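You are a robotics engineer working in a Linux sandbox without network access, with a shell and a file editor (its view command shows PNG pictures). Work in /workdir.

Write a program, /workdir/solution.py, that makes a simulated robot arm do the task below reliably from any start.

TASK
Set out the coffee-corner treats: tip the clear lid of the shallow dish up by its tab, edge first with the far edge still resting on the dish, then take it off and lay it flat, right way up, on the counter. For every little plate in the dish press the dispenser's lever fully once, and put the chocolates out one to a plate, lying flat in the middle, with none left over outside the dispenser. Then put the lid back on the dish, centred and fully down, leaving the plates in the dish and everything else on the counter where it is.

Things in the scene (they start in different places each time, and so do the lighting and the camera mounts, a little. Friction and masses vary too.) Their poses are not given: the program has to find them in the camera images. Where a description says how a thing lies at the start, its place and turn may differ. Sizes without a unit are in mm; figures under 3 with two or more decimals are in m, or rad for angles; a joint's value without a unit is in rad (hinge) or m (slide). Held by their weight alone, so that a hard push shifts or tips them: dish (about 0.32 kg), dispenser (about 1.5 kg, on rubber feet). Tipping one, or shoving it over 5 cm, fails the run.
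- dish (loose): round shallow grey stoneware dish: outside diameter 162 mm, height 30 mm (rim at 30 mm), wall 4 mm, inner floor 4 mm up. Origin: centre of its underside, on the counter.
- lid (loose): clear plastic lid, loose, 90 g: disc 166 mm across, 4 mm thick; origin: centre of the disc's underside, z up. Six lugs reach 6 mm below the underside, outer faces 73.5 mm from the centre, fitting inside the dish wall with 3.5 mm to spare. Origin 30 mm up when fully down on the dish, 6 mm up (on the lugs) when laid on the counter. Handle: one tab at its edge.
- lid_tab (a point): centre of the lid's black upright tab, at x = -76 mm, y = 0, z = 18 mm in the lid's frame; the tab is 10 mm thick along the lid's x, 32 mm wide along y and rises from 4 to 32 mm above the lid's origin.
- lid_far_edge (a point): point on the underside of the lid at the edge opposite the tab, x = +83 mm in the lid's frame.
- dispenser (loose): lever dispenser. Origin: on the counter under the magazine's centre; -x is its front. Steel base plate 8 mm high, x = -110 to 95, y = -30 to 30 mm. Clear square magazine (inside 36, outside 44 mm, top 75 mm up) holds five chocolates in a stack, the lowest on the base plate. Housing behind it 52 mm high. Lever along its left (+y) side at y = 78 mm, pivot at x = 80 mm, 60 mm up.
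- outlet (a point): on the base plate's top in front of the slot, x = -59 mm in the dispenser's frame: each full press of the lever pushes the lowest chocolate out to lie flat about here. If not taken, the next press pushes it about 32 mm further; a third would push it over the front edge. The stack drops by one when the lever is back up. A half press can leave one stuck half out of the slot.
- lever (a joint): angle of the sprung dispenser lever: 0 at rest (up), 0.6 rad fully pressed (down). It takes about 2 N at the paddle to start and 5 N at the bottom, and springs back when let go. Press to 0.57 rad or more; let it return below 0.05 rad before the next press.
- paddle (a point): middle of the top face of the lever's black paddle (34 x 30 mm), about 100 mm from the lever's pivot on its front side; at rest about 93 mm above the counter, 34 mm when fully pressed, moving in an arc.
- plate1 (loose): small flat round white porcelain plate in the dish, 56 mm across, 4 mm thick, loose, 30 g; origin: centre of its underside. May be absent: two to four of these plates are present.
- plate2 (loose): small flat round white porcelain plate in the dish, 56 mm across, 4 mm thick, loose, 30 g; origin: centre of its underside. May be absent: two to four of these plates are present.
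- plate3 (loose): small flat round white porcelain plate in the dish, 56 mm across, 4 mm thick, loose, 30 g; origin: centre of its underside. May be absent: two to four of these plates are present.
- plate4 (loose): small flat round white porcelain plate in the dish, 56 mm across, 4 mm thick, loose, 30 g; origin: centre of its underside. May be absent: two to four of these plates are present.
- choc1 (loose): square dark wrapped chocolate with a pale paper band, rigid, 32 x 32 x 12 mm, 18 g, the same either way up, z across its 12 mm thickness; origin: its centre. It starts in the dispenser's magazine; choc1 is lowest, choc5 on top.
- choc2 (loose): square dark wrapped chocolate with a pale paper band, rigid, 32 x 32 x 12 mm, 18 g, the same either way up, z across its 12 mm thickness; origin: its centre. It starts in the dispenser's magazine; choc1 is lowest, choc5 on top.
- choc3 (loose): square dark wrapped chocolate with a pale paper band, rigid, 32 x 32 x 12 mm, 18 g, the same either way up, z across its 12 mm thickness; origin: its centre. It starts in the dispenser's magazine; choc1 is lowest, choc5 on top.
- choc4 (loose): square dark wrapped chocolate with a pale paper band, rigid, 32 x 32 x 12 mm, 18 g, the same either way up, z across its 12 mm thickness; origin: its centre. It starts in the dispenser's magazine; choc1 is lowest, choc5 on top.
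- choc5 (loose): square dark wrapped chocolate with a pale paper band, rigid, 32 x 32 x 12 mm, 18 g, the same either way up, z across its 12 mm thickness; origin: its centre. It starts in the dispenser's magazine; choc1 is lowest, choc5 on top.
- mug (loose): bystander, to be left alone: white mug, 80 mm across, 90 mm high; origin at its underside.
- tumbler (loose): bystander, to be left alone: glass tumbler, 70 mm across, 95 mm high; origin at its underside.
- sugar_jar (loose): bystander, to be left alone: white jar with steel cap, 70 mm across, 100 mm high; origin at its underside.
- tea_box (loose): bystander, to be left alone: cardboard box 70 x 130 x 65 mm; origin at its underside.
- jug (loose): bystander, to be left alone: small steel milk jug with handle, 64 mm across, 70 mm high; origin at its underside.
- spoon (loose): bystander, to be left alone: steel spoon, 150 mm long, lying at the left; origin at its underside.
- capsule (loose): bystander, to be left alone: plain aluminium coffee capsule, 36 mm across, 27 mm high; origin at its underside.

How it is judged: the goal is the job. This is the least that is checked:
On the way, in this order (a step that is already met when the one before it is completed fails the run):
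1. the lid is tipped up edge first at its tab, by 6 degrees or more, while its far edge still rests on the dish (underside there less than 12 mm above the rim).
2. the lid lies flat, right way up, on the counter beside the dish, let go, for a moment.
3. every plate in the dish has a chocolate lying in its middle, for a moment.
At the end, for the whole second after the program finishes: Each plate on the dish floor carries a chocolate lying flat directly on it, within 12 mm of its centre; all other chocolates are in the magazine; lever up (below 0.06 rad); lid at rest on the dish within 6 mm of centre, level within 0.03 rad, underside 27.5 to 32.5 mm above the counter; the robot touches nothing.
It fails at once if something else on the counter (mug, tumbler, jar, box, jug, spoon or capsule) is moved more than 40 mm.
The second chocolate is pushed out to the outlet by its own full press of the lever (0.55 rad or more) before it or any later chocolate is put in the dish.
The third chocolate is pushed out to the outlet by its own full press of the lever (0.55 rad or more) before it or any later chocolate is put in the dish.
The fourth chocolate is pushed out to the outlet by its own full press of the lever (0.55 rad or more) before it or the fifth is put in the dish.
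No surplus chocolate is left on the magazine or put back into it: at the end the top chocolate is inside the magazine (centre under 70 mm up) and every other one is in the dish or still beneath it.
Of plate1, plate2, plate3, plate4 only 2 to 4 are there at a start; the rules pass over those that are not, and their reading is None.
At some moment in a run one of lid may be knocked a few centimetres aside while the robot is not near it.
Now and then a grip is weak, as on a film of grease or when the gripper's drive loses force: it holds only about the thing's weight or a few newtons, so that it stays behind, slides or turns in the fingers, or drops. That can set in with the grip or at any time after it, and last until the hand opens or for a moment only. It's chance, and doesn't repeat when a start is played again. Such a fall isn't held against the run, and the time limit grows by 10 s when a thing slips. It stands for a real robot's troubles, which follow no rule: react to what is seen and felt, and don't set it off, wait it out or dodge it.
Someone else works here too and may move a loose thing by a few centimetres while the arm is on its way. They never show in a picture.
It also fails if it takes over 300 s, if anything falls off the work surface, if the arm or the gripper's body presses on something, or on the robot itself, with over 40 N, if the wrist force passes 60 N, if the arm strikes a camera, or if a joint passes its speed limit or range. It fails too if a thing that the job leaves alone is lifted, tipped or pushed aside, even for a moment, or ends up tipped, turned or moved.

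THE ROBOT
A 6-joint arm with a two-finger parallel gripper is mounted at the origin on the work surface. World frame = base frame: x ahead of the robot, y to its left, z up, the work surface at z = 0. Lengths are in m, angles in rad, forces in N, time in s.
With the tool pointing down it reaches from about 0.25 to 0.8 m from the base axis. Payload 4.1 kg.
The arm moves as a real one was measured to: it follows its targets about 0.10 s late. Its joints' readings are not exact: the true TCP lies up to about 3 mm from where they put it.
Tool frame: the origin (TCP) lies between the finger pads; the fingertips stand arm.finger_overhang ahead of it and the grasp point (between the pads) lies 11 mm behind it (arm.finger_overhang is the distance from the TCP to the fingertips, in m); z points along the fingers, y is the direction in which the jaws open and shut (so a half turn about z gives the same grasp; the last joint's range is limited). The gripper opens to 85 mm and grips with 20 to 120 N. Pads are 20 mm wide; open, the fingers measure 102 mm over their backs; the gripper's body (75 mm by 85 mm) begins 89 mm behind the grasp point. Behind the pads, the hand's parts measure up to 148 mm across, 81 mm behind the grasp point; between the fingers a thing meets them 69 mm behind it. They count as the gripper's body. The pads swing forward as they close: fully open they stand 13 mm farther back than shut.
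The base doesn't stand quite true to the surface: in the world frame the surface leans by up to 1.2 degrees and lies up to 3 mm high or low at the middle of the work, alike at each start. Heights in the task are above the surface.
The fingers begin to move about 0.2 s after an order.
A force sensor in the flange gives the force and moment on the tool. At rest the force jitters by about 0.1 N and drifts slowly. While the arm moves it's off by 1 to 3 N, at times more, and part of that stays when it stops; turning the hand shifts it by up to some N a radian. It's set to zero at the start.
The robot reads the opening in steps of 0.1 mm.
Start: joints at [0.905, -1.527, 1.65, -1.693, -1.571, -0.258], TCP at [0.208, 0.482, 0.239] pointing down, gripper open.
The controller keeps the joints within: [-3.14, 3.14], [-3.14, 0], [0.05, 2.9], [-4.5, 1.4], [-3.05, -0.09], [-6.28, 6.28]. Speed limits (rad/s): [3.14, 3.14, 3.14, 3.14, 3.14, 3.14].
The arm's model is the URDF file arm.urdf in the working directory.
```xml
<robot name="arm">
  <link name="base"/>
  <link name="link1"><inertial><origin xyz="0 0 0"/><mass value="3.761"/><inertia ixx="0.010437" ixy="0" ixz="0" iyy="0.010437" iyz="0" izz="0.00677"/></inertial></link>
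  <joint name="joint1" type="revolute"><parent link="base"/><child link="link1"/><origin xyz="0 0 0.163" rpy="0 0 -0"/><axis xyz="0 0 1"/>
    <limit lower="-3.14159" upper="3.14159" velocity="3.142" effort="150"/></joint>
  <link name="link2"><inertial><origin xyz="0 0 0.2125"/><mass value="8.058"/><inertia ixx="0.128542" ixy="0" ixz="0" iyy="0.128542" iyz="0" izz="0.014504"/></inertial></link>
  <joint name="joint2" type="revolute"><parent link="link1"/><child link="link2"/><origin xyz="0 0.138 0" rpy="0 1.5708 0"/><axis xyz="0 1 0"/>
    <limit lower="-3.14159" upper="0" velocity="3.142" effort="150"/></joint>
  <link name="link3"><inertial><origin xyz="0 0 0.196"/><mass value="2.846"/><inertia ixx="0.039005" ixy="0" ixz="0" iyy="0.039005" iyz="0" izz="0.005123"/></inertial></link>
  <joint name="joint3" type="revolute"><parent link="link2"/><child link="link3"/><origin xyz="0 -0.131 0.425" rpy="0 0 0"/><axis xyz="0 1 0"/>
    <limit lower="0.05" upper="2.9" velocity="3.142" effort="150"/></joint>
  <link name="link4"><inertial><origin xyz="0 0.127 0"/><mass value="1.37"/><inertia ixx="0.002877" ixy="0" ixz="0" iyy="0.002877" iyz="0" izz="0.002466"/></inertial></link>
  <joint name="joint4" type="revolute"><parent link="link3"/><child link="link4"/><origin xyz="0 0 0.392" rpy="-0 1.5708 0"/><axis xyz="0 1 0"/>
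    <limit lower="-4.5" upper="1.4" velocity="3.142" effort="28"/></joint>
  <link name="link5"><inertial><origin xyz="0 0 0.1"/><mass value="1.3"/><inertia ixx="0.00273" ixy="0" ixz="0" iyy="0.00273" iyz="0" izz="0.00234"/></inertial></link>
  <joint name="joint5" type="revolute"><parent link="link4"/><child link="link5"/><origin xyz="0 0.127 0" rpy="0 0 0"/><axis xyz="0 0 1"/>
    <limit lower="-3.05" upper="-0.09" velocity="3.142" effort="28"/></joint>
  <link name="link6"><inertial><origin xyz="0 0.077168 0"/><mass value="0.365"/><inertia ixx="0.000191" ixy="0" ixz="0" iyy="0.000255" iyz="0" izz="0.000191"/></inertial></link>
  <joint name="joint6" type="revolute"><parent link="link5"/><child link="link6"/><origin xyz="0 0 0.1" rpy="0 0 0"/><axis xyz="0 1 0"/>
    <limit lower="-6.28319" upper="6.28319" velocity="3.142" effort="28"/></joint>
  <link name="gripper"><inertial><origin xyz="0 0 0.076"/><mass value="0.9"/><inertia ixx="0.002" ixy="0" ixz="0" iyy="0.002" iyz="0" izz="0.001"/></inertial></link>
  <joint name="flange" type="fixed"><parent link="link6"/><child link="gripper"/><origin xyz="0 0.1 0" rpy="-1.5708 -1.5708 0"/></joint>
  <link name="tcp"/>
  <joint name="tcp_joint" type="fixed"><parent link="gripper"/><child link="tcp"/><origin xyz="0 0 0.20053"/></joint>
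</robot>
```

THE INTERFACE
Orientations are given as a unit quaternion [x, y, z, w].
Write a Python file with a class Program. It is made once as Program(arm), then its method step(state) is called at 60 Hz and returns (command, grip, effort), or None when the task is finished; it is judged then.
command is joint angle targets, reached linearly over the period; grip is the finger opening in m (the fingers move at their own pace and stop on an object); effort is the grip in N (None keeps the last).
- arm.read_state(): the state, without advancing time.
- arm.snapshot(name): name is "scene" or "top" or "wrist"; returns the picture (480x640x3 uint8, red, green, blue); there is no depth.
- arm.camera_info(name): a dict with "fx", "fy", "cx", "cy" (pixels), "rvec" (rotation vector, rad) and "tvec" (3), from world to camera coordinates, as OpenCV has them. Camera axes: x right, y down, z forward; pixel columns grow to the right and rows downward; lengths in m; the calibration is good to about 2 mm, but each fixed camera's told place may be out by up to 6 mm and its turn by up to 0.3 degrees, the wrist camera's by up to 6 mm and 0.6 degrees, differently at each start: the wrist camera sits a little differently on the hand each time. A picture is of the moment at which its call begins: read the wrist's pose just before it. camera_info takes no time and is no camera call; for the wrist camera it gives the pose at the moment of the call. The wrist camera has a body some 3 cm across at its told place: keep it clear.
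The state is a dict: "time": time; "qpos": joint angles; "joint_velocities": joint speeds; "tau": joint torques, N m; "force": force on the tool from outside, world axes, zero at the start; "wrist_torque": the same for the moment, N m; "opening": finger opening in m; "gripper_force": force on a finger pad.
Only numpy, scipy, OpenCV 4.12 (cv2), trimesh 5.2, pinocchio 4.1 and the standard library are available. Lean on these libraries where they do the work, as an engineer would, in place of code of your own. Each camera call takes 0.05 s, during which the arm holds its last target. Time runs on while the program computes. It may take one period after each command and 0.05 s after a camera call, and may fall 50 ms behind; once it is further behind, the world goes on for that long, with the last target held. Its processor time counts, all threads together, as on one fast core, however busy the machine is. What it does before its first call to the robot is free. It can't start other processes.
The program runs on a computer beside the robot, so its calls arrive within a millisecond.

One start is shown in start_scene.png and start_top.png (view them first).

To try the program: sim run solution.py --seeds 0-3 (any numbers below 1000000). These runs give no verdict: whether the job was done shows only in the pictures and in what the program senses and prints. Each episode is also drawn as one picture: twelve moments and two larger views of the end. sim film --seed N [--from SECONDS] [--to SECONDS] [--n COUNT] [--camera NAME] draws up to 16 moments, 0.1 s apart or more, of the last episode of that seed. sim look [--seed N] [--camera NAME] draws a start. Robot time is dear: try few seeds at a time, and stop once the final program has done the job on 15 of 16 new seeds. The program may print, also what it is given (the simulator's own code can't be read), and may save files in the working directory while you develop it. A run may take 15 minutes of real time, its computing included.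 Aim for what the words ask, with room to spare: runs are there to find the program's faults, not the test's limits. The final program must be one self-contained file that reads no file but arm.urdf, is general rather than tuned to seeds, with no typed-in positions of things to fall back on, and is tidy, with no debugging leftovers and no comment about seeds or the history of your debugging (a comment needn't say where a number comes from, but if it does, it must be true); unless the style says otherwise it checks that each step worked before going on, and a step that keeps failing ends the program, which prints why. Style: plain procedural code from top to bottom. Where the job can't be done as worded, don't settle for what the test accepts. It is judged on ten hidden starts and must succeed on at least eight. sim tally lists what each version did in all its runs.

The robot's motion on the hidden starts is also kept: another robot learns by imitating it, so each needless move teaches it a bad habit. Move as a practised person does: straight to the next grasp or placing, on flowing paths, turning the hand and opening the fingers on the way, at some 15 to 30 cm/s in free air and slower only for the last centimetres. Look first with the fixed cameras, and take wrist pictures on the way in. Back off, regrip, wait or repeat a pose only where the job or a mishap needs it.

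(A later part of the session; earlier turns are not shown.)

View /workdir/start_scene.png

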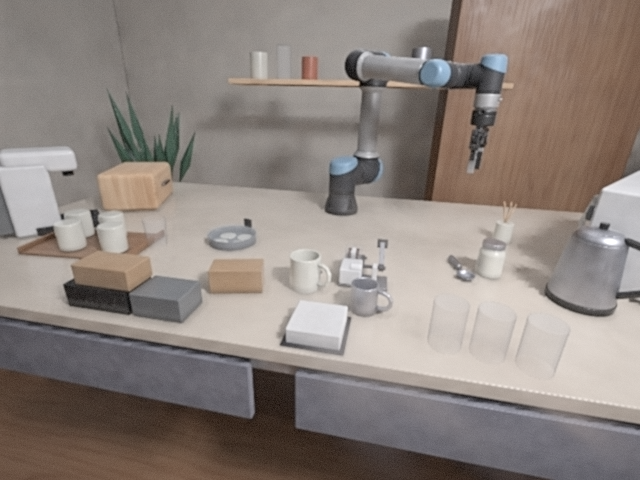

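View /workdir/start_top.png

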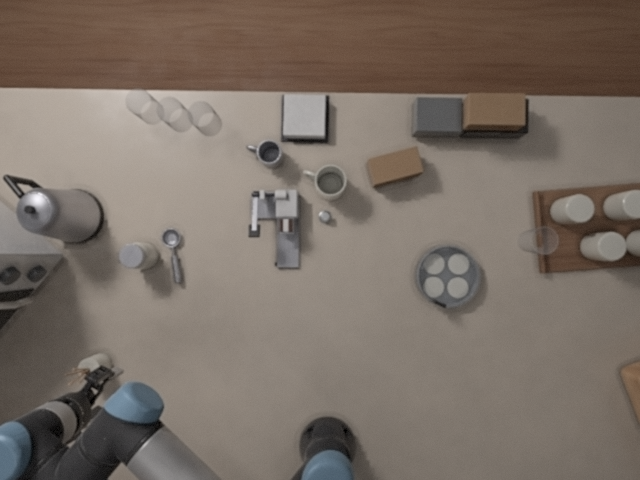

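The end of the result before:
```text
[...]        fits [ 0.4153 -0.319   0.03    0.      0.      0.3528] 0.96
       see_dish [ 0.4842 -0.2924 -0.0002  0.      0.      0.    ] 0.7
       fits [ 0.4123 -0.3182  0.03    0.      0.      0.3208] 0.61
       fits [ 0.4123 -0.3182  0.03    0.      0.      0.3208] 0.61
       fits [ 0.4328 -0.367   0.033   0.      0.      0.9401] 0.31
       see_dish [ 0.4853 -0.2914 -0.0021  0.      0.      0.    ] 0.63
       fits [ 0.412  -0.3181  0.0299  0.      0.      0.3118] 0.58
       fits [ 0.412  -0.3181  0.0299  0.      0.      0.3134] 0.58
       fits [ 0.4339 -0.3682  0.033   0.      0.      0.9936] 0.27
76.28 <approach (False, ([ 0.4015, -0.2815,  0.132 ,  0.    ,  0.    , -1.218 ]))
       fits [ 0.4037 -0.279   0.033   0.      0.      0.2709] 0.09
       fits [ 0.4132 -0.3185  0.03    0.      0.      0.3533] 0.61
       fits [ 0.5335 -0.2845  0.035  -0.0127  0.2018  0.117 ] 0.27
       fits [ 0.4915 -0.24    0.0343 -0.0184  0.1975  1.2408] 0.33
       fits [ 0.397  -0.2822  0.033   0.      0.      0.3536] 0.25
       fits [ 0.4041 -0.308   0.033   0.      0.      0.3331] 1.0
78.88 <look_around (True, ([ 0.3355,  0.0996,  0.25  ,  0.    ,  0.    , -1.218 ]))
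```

```bash
cd /workdir/dev; python3 -c "
from show import *
P=pictures(load(1));out=[]
for p,f in P:
    t=p[4]['time']
    if any(abs(t-x)<.13 for x in (2.75,3.2,3.6,9.0,11.85,13.27,56.5,57.05,59.1,60.52,22.1,23.7,32.65)) and p[1]=='wrist':
        out.append(tile(p,[g for g in f if g[2][1]>.35],2)[300:800,300:900]);cv2.putText(out[-1],str(t),(5,20),0,.7,(255,255,0),2)
save('m.png',mosaic(out[:12],4))
for r in load(1):
    if r[0]=='st' and (22.8<r[1]['time']<23.3 or 33.3<r[1]['time']<34.2 or 16.5<r[1]['time']<17.05): print(r[1]['time'],r[2][2].round(4),r[3][2].round(4),r[1]['force'].round(1),round(r[1]['opening'],4),round(r[1]['gripper_force'],1))
"
```

View /workdir/pics/m.png

```text
16.5167 0.0403 0.0471 [-3.8  0.1  5.7] -0.0 2.8
16.5333 0.04 0.0458 [-2.4  0.7  5.4] -0.0 2.7
16.55 0.0397 0.0448 [-1.7  0.4  5.6] -0.0 2.7
16.5667 0.0393 0.0439 [-1.3  0.1  5.6] -0.0 2.6
16.5833 0.039 0.043 [-0.6  0.1  5.7] -0.0 2.6
16.6 0.0387 0.0424 [-0.5  0.3  6. ] -0.0 2.6
16.6167 0.0383 0.0418 [-0.1  0.6  6.5] -0.0 2.5
16.6333 0.038 0.0413 [-0.5  0.5  6.1] -0.0 2.5
16.65 0.0377 0.0408 [-0.7  0.3  6.5] -0.0 2.5
16.6667 0.0373 0.0404 [-0.9 -0.   6.5] -0.0 2.5
16.6833 0.037 0.04 [-0.9 -0.   6.8] -0.0 2.5
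16.7 0.0367 0.0396 [-1.2 -0.   6.6] -0.0 2.5
16.7167 0.0363 0.0393 [-0.9  0.2  6.8] -0.0 2.5
16.7333 0.036 0.0389 [-0.9 -0.   6.9] -0.0 2.5
16.75 0.0357 0.0386 [-1.2  0.1  7.1] -0.0 2.5
16.7667 0.0353 0.0383 [-0.8 -0.4  6.7] -0.0 2.5
16.7833 0.035 0.0379 [-1.1 -0.3  6.5] -0.0 2.5
16.8 0.0347 0.0376 [-1.  -0.3  6.7] -0.0 2.6
16.8167 0.0343 0.0373 [-1.4 -0.2  6.8] -0.0 2.6
16.8333 0.034 0.0369 [-0.9 -0.1  6.3] -0.0 2.6
16.85 0.0337 0.0366 [-0.9  0.1  6.7] -0.0 2.6
16.8667 0.0333 0.0363 [-0.5  0.   6.6] -0.0 2.6
16.8833 0.033 0.0359 [-1.  -0.4  8. ] -0.0 3.4
16.9 0.0357 0.0356 [-0.9 -0.5 11.9] -0.0 5.2
16.9167 0.0358 0.0354 [-2.4 -1.1 15.2] -0.0 6.8
16.9333 0.036 0.0353 [-2.7 -1.  16.4] -0.0 8.0
16.95 0.0366 0.0353 [-3.2 -1.3 15.3] -0.0 7.3
16.9667 0.0373 0.0356 [-3.  -1.3 12.7] -0.0 5.6
16.9833 0.0384 0.0358 [-2.6 -1.   9.3] -0.0 3.9
17.0 0.0399 0.0361 [-1.7 -0.2  5.8] -0.0 2.2
17.0167 0.0416 0.0364 [-1.3 -0.   4.9] -0.0 2.1
17.0333 0.0437 0.0369 [-1.2  0.1  4.7] -0.0 2.0
22.8167 0.0124 0.0139 [-5.9  3.6  0.1] 0.0304 20.4
22.8333 0.0123 0.0136 [-5.9  3.8  0.1] 0.0304 20.4
22.85 0.0121 0.0133 [-5.8  3.7 -0.1] 0.0304 20.4
22.8667 0.0119 0.013 [-5.7  4.   0.3] 0.0304 20.4
22.8833 0.0118 0.0128 [-5.9  4.3  0.4] 0.0304 20.4
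22.9 0.0116 0.0126 [-5.7  4.1  0.5] 0.0304 20.4
22.9167 0.0114 0.0125 [-5.8  4.2  0.4] 0.0304 20.4
22.9333 0.0113 0.0123 [-5.6  4.3  0.5] 0.0304 20.4
22.95 0.0111 0.0121 [-5.7  4.5  0.8] 0.0304 20.4
22.9667 0.0109 0.012 [-6.1  4.4  0.4] 0.0304 20.4
22.9833 0.0108 0.0118 [-6.   4.   0.6] 0.0304 20.4
23.0 0.0106 0.0116 [-6.4  4.1  0.6] 0.0304 20.4
23.0167 0.0104 0.0115 [-6.1  4.5  0.4] 0.0304 20.4
23.0333 0.0113 0.0113 [-7.6  6.1  7.9] 0.0304 21.1
23.05 0.0113 0.0113 [-7.4  6.   8.1] 0.0304 21.0
23.0667 0.0113 0.0113 [-7.5  6.5  9.6] 0.0304 21.1
23.0833 0.0113 0.0113 [-6.9  5.6  6.2] 0.0304 20.8
23.1 0.0113 0.0113 [-6.7  4.7  3.9] 0.0304 20.6
23.1167 0.0113 0.0114 [-5.8  4.1  2.3] 0.0304 20.5
23.1333 0.0113 0.0114 [-6.1  4.2  1.8] 0.0304 20.5
23.15 0.0113 0.0114 [-6.5  4.2  1.8] 0.0304 20.5
23.1667 0.0113 0.0114 [-6.   4.1  1.6] 0.0304 20.5
23.1833 0.0113 0.0114 [-6.3  4.2  1.4] 0.0304 20.5
23.2 0.0113 0.0114 [-6.1  4.5  1.4] 0.0304 20.5
23.2167 0.0113 0.0114 [-5.8  4.1  1.2] 0.0304 20.5
23.2333 0.0113 0.0114 [-6.   4.2  1.5] 0.0304 20.4
23.25 0.0113 0.0114 [-6.3  4.2  0.7] 0.0318 4.1
23.2667 0.0113 0.0114 [-6.2  4.5  0.7] 0.034 0.0
23.2833 0.0114 0.0113 [-6.5  4.7  0.8] 0.0364 0.0
33.3167 0.0128 0.0148 [-4.2 -0.1 -0.5] 0.0311 11.4
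33.3333 0.0126 0.0143 [-4.3 -0.1 -0.1] 0.0311 11.4
33.35 0.0124 0.0139 [-4.5  0.  -0.4] 0.0311 11.4
33.3667 0.0123 0.0135 [-4.4 -0.1 -0.1] 0.0311 11.4
33.3833 0.0121 0.0132 [-4.5 -0.3 -0. ] 0.0311 11.4
33.4 0.0119 0.013 [-4.5 -0.3 -0.1] 0.0311 11.4
33.4167 0.0118 0.0128 [-4.4 -0.1 -0.3] 0.0311 11.4
33.4333 0.0116 0.0126 [-4.5  0.1  0.2] 0.0311 11.4
33.45 0.0114 0.0125 [-4.  0.  0.] 0.0311 11.4
33.4667 0.0113 0.0123 [-4.3  0.2  0.2] 0.0311 11.4
33.4833 0.0111 0.0121 [-4.7 -0.2 -0. ] 0.0311 11.4
33.5 0.0109 0.012 [-4.5  0.1  0.3] 0.0311 11.4
33.5167 0.0108 0.0118 [-4.6  0.1  0. ] 0.0311 11.4
33.5333 0.0106 0.0116 [-5.   0.4 -0.1] 0.0311 11.4
33.55 0.0104 0.0115 [-4.5  0.5  0.1] 0.0311 11.4
33.5667 0.0103 0.0113 [-4.9  0.4  1.2] 0.0311 11.4
33.5833 0.0101 0.0112 [-4.9  0.5  1.6] 0.0311 11.5
33.6 0.0099 0.011 [-4.9  0.4  1.4] 0.0311 11.5
33.6167 0.0098 0.0109 [-4.6  0.4  1.6] 0.0311 11.6
33.6333 0.0096 0.0107 [-4.5 -0.1  1.8] 0.0311 11.6
33.65 0.0094 0.0106 [-4.6  0.5  1.6] 0.0311 11.7
33.6667 0.0093 0.0104 [-4.5  0.5  1.2] 0.0311 11.7
33.6833 0.0091 0.0103 [-4.3  0.2  1.6] 0.0311 11.8
33.7 0.0089 0.0101 [-4.5  0.7  1.5] 0.0311 11.8
33.7167 0.0088 0.0099 [-4.   0.5  1.5] 0.0311 11.9
33.7333 0.0086 0.0097 [-4.6  0.4  1.5] 0.0311 11.9
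33.75 0.0084 0.0096 [-4.4  0.5  1.2] 0.0311 12.0
33.7667 0.0083 0.0094 [-3.9  0.6  1.4] 0.0311 12.0
33.7833 0.0082 0.0093 [-4.1  0.4  1.4] 0.0311 12.1
33.8 0.0081 0.0091 [-4.1  0.4  1.6] 0.0311 12.1
33.8167 0.008 0.0089 [-4.2  0.7  1.4] 0.0311 12.2
33.8333 0.008 0.0088 [-4.2  0.6  1.2] 0.0311 12.2
33.85 0.008 0.0086 [-3.9  0.4  1.3] 0.0311 12.3
33.8667 0.008 0.0085 [-4.4  0.5  1.1] 0.0311 12.3
33.8833 0.008 0.0084 [-4.8  0.2  1.1] 0.0311 12.3
33.9 0.008 0.0083 [-4.3  0.4  1.4] 0.0311 12.3
33.9167 0.008 0.0083 [-4.6  0.5  1.5] 0.0311 12.4
33.9333 0.008 0.0082 [-4.5  0.4  1.7] 0.0311 12.4
33.95 0.008 0.0082 [-4.5  0.2  1.6] 0.0311 12.4
33.9667 0.008 0.0081 [-4.4  0.1  1.3] 0.0311 12.4
33.9833 0.008 0.0081 [-4.5  0.6  1.5] 0.0311 12.4
34.0 0.008 0.0081 [-4.2  0.4  1.6] 0.0311 12.4
34.0167 0.008 0.0081 [-4.6  0.5  1.2] 0.0311 12.4
34.0333 0.008 0.0081 [-4.1  0.5  1. ] 0.0311 12.4
34.05 0.008 0.0081 [-4.4  0.2  1.4] 0.0311 12.4
34.0667 0.008 0.0081 [-4.4  0.1  1.5] 0.0311 12.4
34.0833 0.008 0.0081 [-4.6  0.4  1.3] 0.0311 12.4
34.1 0.008 0.0081 [-4.6  0.6  1.4] 0.0311 12.4
34.1167 0.008 0.0081 [-4.6  0.7  1.5] 0.0311 12.4
34.1333 0.008 0.0081 [-4.5  0.3  1.6] 0.0311 12.4
34.15 0.008 0.0081 [-4.4  0.5  1.2] 0.0311 12.4
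34.1667 0.008 0.0081 [-4.2  0.3  1.4] 0.0311 12.4
34.1833 0.008 0.0081 [-4.1  0.4  1.6] 0.0311 12.4
```

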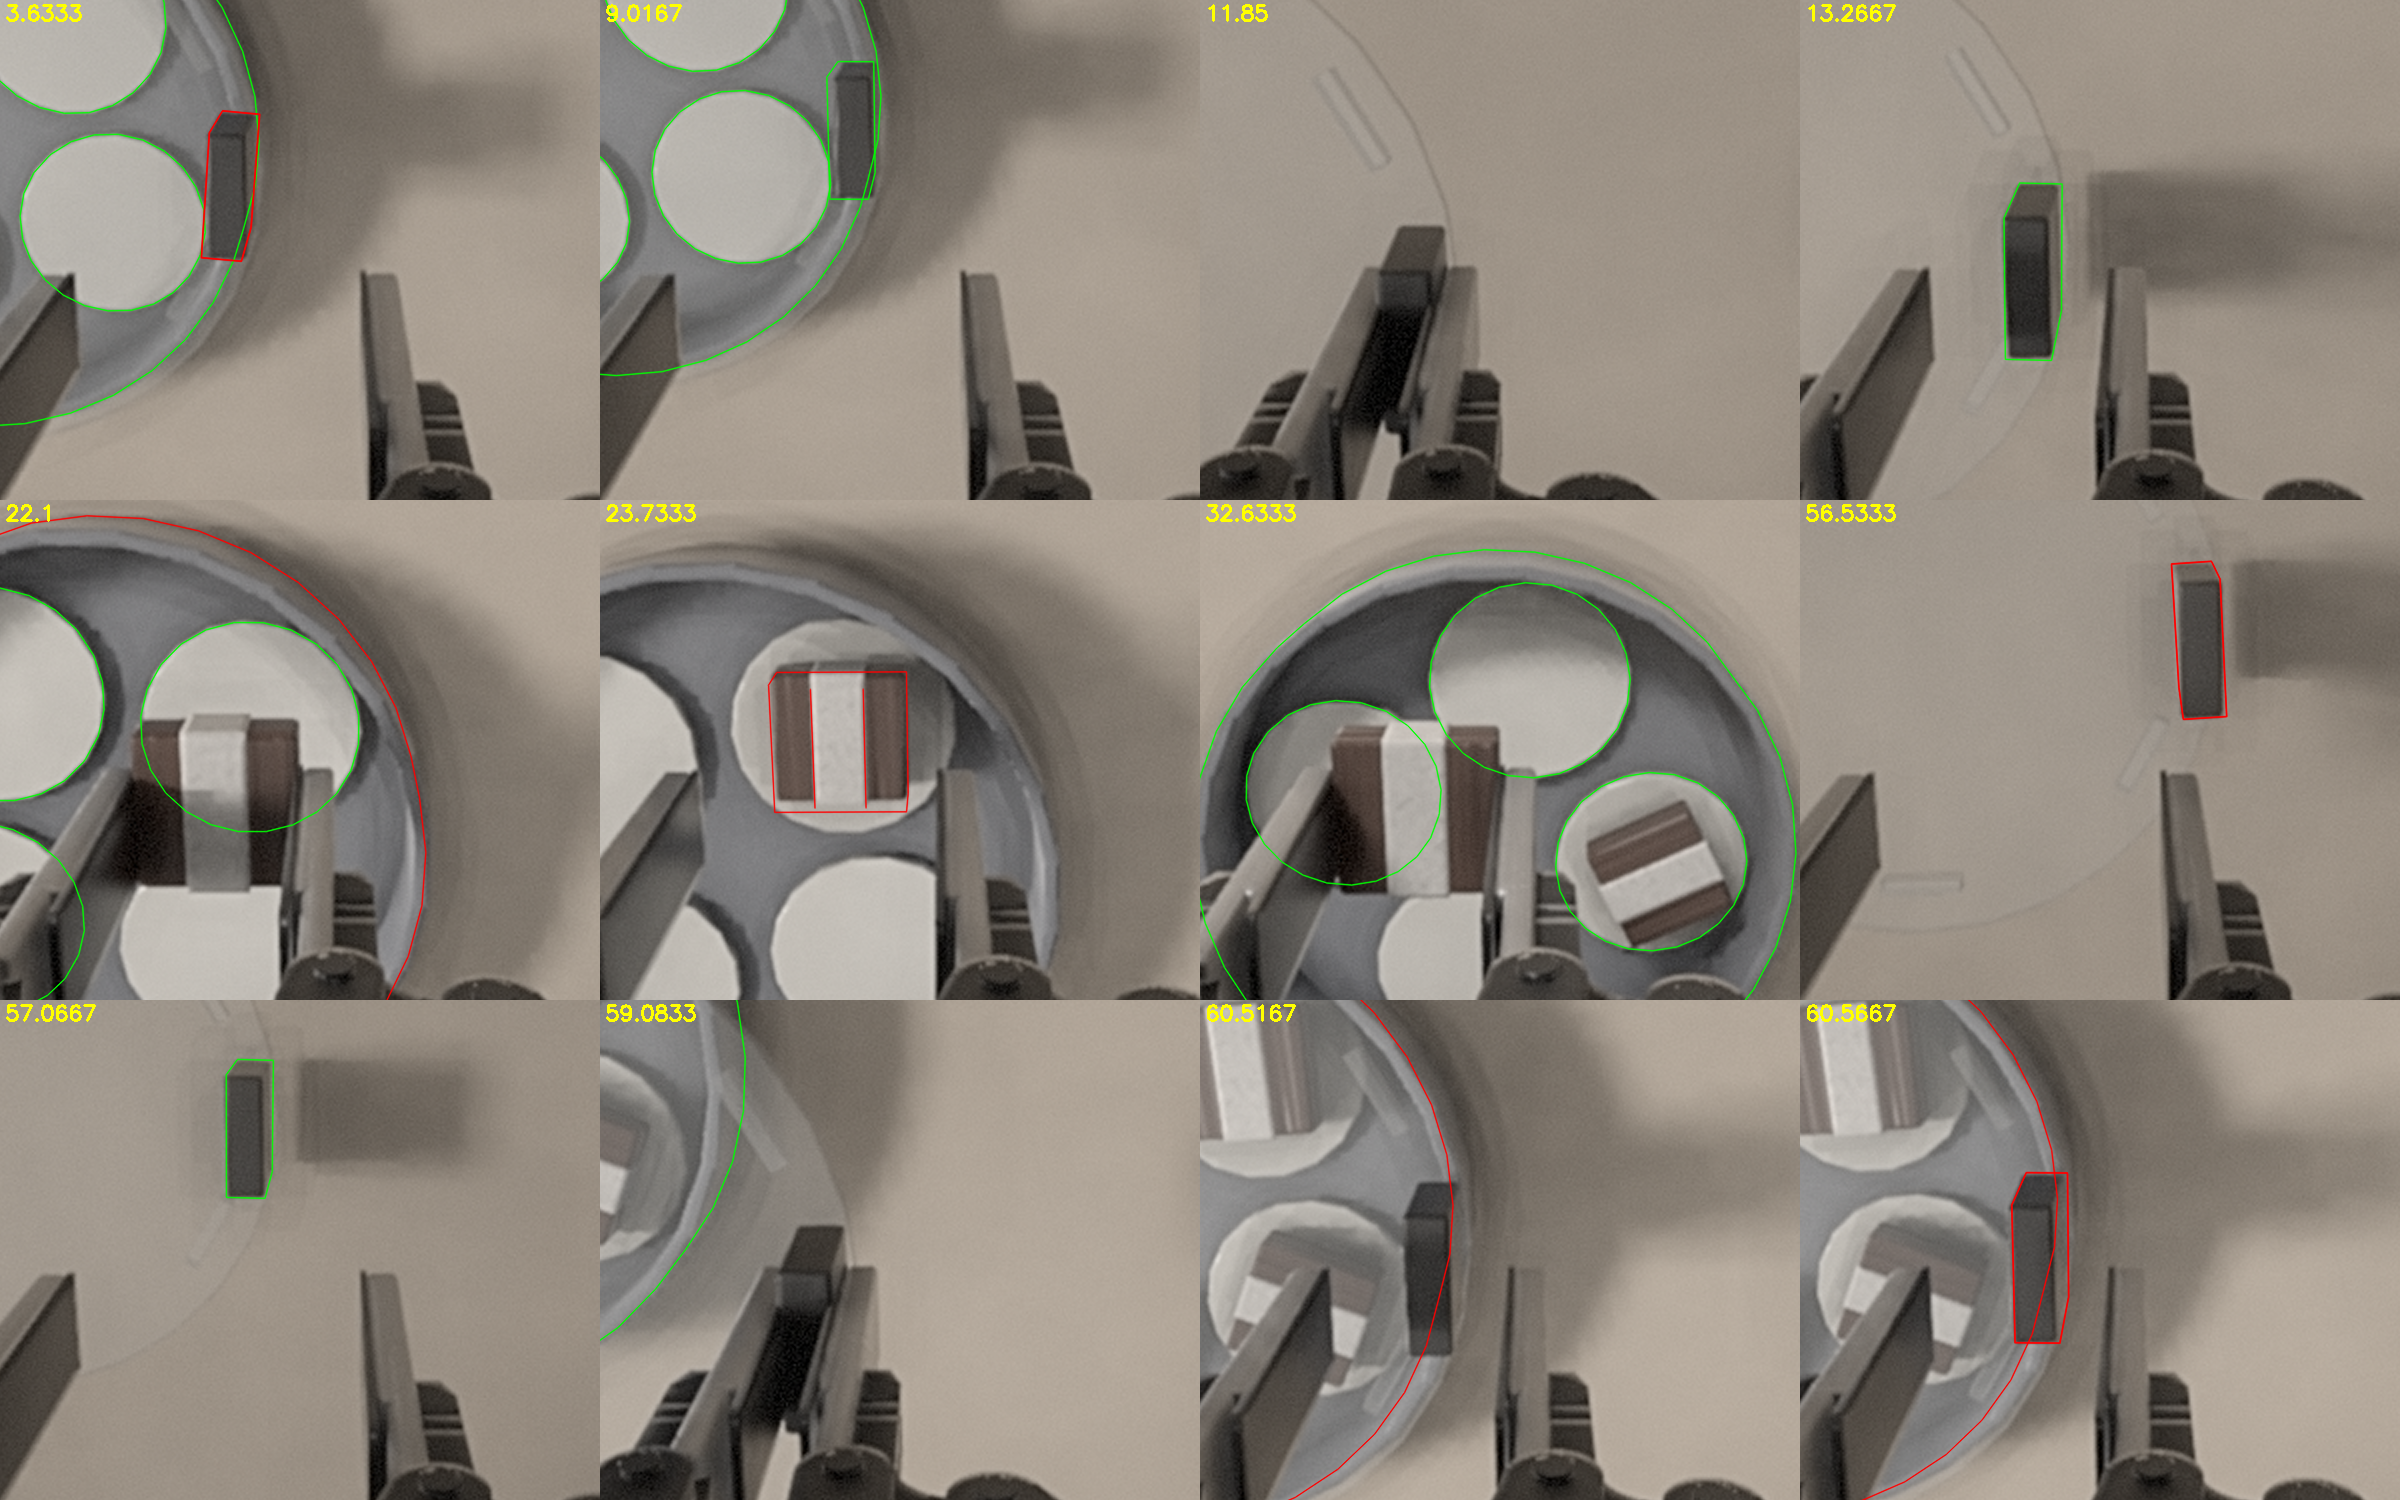

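```bash
cd /workdir; python3 - <<'E'
s=open('solution.py').read()
def rep(a,b,n=1):
    global s
    assert s.count(a)>=1,a
    s=s.replace(a,b)
def between(a,b,new):
    global s
    i=s.index(a);j=s.index(b,i);s=s[:i]+new+s[j:]
rep("""    return pose, agreeing.sum() / max(visible, 0.4 * len(offsets))
""","""    pinned = np.linalg.eigvalsh(np.eye(6) * (spread == 0) * 1e3 + slopes[agreeing].T @ slopes[agreeing])
    return pose, agreeing.sum() / max(visible, 0.4 * len(offsets))
""") if 0 else None
rep("slopes, offsets, usable, visible = [], [], [], 0","slopes, offsets, usable, facing, visible = [], [], [], [], 0")
rep("            offsets.append(offset)\n","            offsets.append(offset)\n            facing.append(normals)\n")
rep("""    return pose, agreeing.sum() / max(visible, 0.4 * len(offsets))
""","""    facing = np.vstack(facing)[agreeing]
    if spread[0] and np.linalg.eigvalsh(facing.T @ facing)[0] < min(3, 0.06 * len(offsets)):
        return pose, 0.0        # the edges seen all run one way and leave the place open
    return pose, agreeing.sum() / max(visible, 0.4 * len(offsets))


def fit_block(view, image, least, solid, guess, spread, reaches, marks=()):
    \"\"\"Fit a block by its top face or its whole outline: at a glancing angle its sides mirror the counter.\"\"\"
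    top = solid[solid[:, 2] == solid[:, 2].max()]
    best = guess, 0.0
    for part in (top, solid):
        fit = fit_edges(view, [(image, least, silhouette(view, part, guess)), *marks], guess, spread, reaches)
        best = max(best, fit, key=lambda fit: fit[1])
        if best[1] > 0.85:
            break
    return best
""")
rep("DISH = drum_mm(81, (0, 30))","DISH = drum_mm(81, (0, 30))\nDISH_RIM = drum_mm(81, (30,))")
rep("silhouette(view, DISH, pose)","silhouette(view, DISH_RIM, pose)")
between("        outlines = [(-view.light, 0.1, silhouette(view, TAB","        if agreement > 0.65:","""        pose, agreement = fit_block(view, -view.light, 0.1, TAB - [TAB_X, 0, 0], pose,
                                    [0.005, 0.005, 0.0005, 0, 0, 0.12], (12, 6, 3, 2))
""")
between("        outlines = [(view.red, 0.015","        if agreement > 0.5:","""        pose, agreement = fit_block(view, view.red, 0.015, CHOC, pose, [0.004, 0.004, 0.001, 0, 0, 0.15], (6, 3, 2),
                                    [(view.light, 0.1, CHOC_BAND)])
""")
rep("def see_lid(view, radius=0.06","def see_lid(view, radius=0.08")
rep("""        parts = hand_parts(state["opening"])
        if robot.held:
            parts.append(placed(robot.held.in_hand, robot.held.solid))
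        view = hiding(view, [transform(view.hand, part) for part in parts])
""","""        view = hiding(view, [transform(view.hand, part) for part in hand_parts(state["opening"])])
        if robot.held:
            robot.held.slid = measure_slide(view)
            view = hiding(view, [transform(view.hand @ frame(robot.held.in_hand), robot.held.solid)])
""")
rep("def bluer_than_counter",'''def measure_slide(view):
    """How far the held thing has slid down the fingers since it was gripped."""
    pose = pose_of(view.hand @ frame(robot.held.in_hand))
    solid = robot.held.solid
    if solid is TAB:
        image, least, edges = -view.light, 0.1, silhouette(view, solid, pose)
    else:
        image, least, edges = view.red, 0.015, silhouette(view, solid[solid[:, 2] > 0], pose)
    run = placed(robot.held.in_hand, edges[:, 1]) - placed(robot.held.in_hand, edges[:, 0])
    across_jaws = edges[abs(run[:, 1]) > 0.005]
    fitted, _ = fit_edges(view, [(image, least, across_jaws)], pose, [0, 0, 0.01, 0, 0, 0], (16, 6, 2))
    return pose[2] - fitted[2]


def bluer_than_counter''')
rep("in_hand=relative(robot.goal, pose))","in_hand=relative(robot.goal, pose), slid=0.0)")
open('solution.py','w').write(s)
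E
cat > dev/replay.py <<'E'
from off import *
from show import load,pictures
import copy
def replay(seed,kinds=None,t0=0,t1=999):
    P=pictures(load(seed));so.set_up_arm(Arm({'state':P[0][0][4]}));out=[]
    for p,f in P:
        t=p[4]['time']
        if t<.5 or not t0<=t<=t1: continue
        names={g[3] for g in f}
        robot.arm=Arm({'state':p[4],p[1]:p[2:4]});robot.held=p[5] and so.SimpleNamespace(**p[5]);robot.camera_fix=p[6]
        if robot.held: robot.held.solid=so.TAB if robot.held.width<.02 else so.CHOC
        vars(scene).update(copy.deepcopy(p[7]));FITS.clear();v=so.take_picture(p[1]);msg=''
        if robot.held: msg+=f' slid {robot.held.slid*1e3:.1f}'
        if 'see_dish' in names:
            n=len(FITS);r=so.see_dish(v);msg+=f' dish {r} {FITS[n][3][0][:3]*1e3} {FITS[n][3][1]:.2f}'
            so.see_plates(v);msg+=f' plates {np.mean([p.pose[:2] for p in scene.plates],0)*1e3}'
        if names&{'fits','see_lid'}:
            n=len(FITS);r=so.see_lid(v);msg+=f' lid {r} {scene.lid[:3]*1e3} {scene.lid[5]:.3f} {[round(float(x[3][1]),2) for x in FITS[n:]]}'
        if 'see_dispenser' in names:
            r=so.see_dispenser(v);msg+=f' disp {r} {FITS[-1][3][0]} {FITS[-1][3][1]:.2f}'
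        if 'find_chocs' in names:
            n=len(FITS);r=so.see_choc(v);msg+=f' choc {r} {scene.choc[:3]*1e3} {[round(float(x[3][1]),2) for x in FITS[n:]]}'
        print(f'{t:.2f}',p[1],msg);out.append((t,overlay(p[2],FITS,2)))
    return out
if __name__=='__main__':
    np.set_printoptions(precision=1)
    o=replay(sys.argv[1],None,*map(float,sys.argv[2:4]))
    ts=list(map(float,sys.argv[4:]))
    if ts: save('m.png',mosaic([im[200:800,250:950] for t,im in o if min(abs(t-x) for x in ts)<.03],3))
E
cd dev; python3 replay.py 1 0 66 3.63 11.85 22.1 23.73 32.63 56.53 59.08 60.52 17.9
```

View /workdir/pics/m.png

```text
2.88 wrist  dish True [ 483.7 -293.4    4.3] 0.53 plates [ 485.3 -292.8] lid True [ 482.5 -290.6   30. ] 0.353 [0.86]
3.43 wrist  dish True [ 483.7 -292.8    0.7] 0.83 plates [ 484.7 -292.6] lid True [ 481.7 -292.6   30. ] 0.362 [0.78, 0.63]
3.63 wrist  dish True [ 483.5 -292.7    0.7] 0.80 plates [ 484.7 -292.2] lid True [ 481.5 -292.    30. ] 0.366 [0.75, 0.48]
4.87 wrist  lid True [ 482.8 -293.8   30. ] 0.346 [0.98]
6.58 top  lid True [ 474.5 -282.    33. ] 0.339 [0.0, 0.0, 1.0]
7.93 wrist  dish True [ 485.9 -292.9    1.5] 0.78 plates [ 486.9 -293.2] lid True [ 482.5 -288.5   30. ] 0.378 [0.0, 0.0, 0.88]
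8.48 wrist  dish True [ 483.6 -293.     0.7] 0.79 plates [ 484.5 -292.6] lid True [ 481.9 -294.    30. ] 0.344 [0.82, 0.65]
8.68 wrist  dish True [ 483.4 -292.9    0.9] 0.79 plates [ 484.5 -292.3] lid True [ 481.9 -293.7   30. ] 0.344 [0.67, 0.65]
9.02 wrist  dish True [ 483.8 -292.9    0.5] 0.85 plates [ 484.7 -292.7] lid True [ 482.2 -294.1   30. ] 0.341 [0.71, 0.64]
11.85 wrist  slid -3.6
13.27 wrist  lid True [ 331.8 -127.6    6. ] 0.342 [1.0]
14.80 wrist  disp False [ 0.4  0.3  0.   0.   0.  -0. ] 0.00
15.35 wrist  disp True [ 0.4  0.3 -0.   0.   0.  -0. ] 0.77
15.52 wrist  disp True [ 0.4  0.3 -0.   0.   0.  -0. ] 0.80
17.90 wrist  choc True [387.7 259.7  14. ] [0.89]
21.30 wrist  slid 5.1 dish True [ 485.3 -294.2    1.9] 1.00 plates [ 485.4 -295. ]
22.10 wrist  slid 5.4 dish True [ 482.7 -293.3    0.5] 0.96 plates [ 483.  -293.2]
23.73 wrist  choc True [ 471.3 -338.9   14. ] [0.69, 0.56]
25.80 wrist  disp False [0.5 0.3 0.  0.  0.  0.2] 0.14
26.35 wrist  disp True [ 0.4  0.3 -0.   0.   0.  -0. ] 0.72
28.75 wrist  choc True [387.9 259.6  14. ] [0.82, 0.81]
32.08 wrist  slid 1.9 dish True [ 485.5 -294.9    1.7] 0.89 plates [ 485.6 -296.1]
32.63 wrist  slid 2.0 dish True [ 482.9 -295.     0.4] 0.87 plates [ 483.  -295.3]
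34.70 wrist  choc True [ 527.4 -306.1   14. ] [0.75, 0.65, 0.0, 0.0]
36.68 wrist  disp False [ 0.4  0.3 -0.   0.   0.  -0.1] 0.31
37.23 wrist  disp True [ 0.4  0.3 -0.   0.   0.  -0. ] 0.66
39.62 wrist  choc True [387.3 259.7  14. ] [0.87]
42.82 wrist  slid 0.7 dish True [ 485.9 -294.3    1.4] 0.98 plates [ 486.5 -295.5]
43.37 wrist  slid 0.7 dish True [ 483.6 -294.3    1. ] 0.99 plates [ 484.1 -294.6]
45.00 wrist  choc True [ 439.8 -283.7   14. ] [0.84, 0.79, 0.0, 0.0]
46.88 wrist  disp True [ 0.4  0.3  0.   0.   0.  -0. ] 0.60
47.43 wrist  disp True [ 0.4  0.3  0.   0.   0.  -0. ] 0.71
49.82 wrist  choc True [386.8 259.8  14. ] [0.8, 0.9]
52.93 wrist  slid 0.7 dish False [ 488.6 -289.9    0.2] 0.16 plates [ 485.4 -295.3]
53.48 wrist  slid 0.6 dish True [ 484.3 -294.4    1.9] 0.77 plates [ 484.3 -295.5]
55.12 wrist  choc True [ 496.1 -251.2   14. ] [0.8, 0.85, 0.46, 0.0]
56.27 wrist  lid True [ 302.8 -166.5    6. ] 0.361 [0.0, 0.0, 0.96]
56.53 wrist  lid True [ 302.9 -165.9    6. ] 0.364 [1.0]
56.73 wrist  lid True [ 302.5 -165.5    6. ] 0.366 [0.98]
57.07 wrist  lid True [ 302.6 -165.7    6. ] 0.360 [1.0]
59.08 wrist  slid -3.5 dish True [ 483.9 -292.2    0.7] 0.95 plates [ 485.4 -291.9]
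60.52 wrist  dish True [ 482.7 -292.8    1.4] 0.84 plates [ 484.1 -292.3]
60.57 wrist  dish True [ 482.8 -292.8    1.6] 0.76 plates [ 484.1 -292.3] lid True [ 483.6 -290.8   30. ] 0.365 [0.66, 0.57]
60.77 wrist  dish True [ 482.3 -293.     2.6] 0.82 plates [ 484.5 -292.2] lid True [ 483.8 -291.1   30. ] 0.362 [0.71, 0.59]
62.00 wrist  lid True [ 485.3 -292.8   30. ] 0.343 [0.98]
63.73 top  lid True [ 477.1 -282.1   33. ] 0.329 [0.0, 0.0, 0.9]
65.08 wrist  dish True [ 484.9 -293.1    3.4] 0.98 plates [ 486.8 -293.5] lid True [ 484.7 -286.6   30. ] 0.430 [0.0, 0.0, 0.71, 0.77]
65.63 wrist  dish True [ 482.9 -293.4    1.9] 0.84 plates [ 484.5 -292.7] lid True [ 483.9 -291.9   30. ] 0.356 [0.78, 0.59]
65.83 wrist  dish True [ 482.8 -293.1    2. ] 0.82 plates [ 484.4 -292.4] lid True [ 483.6 -291.5   30. ] 0.358 [0.81, 0.52]
```

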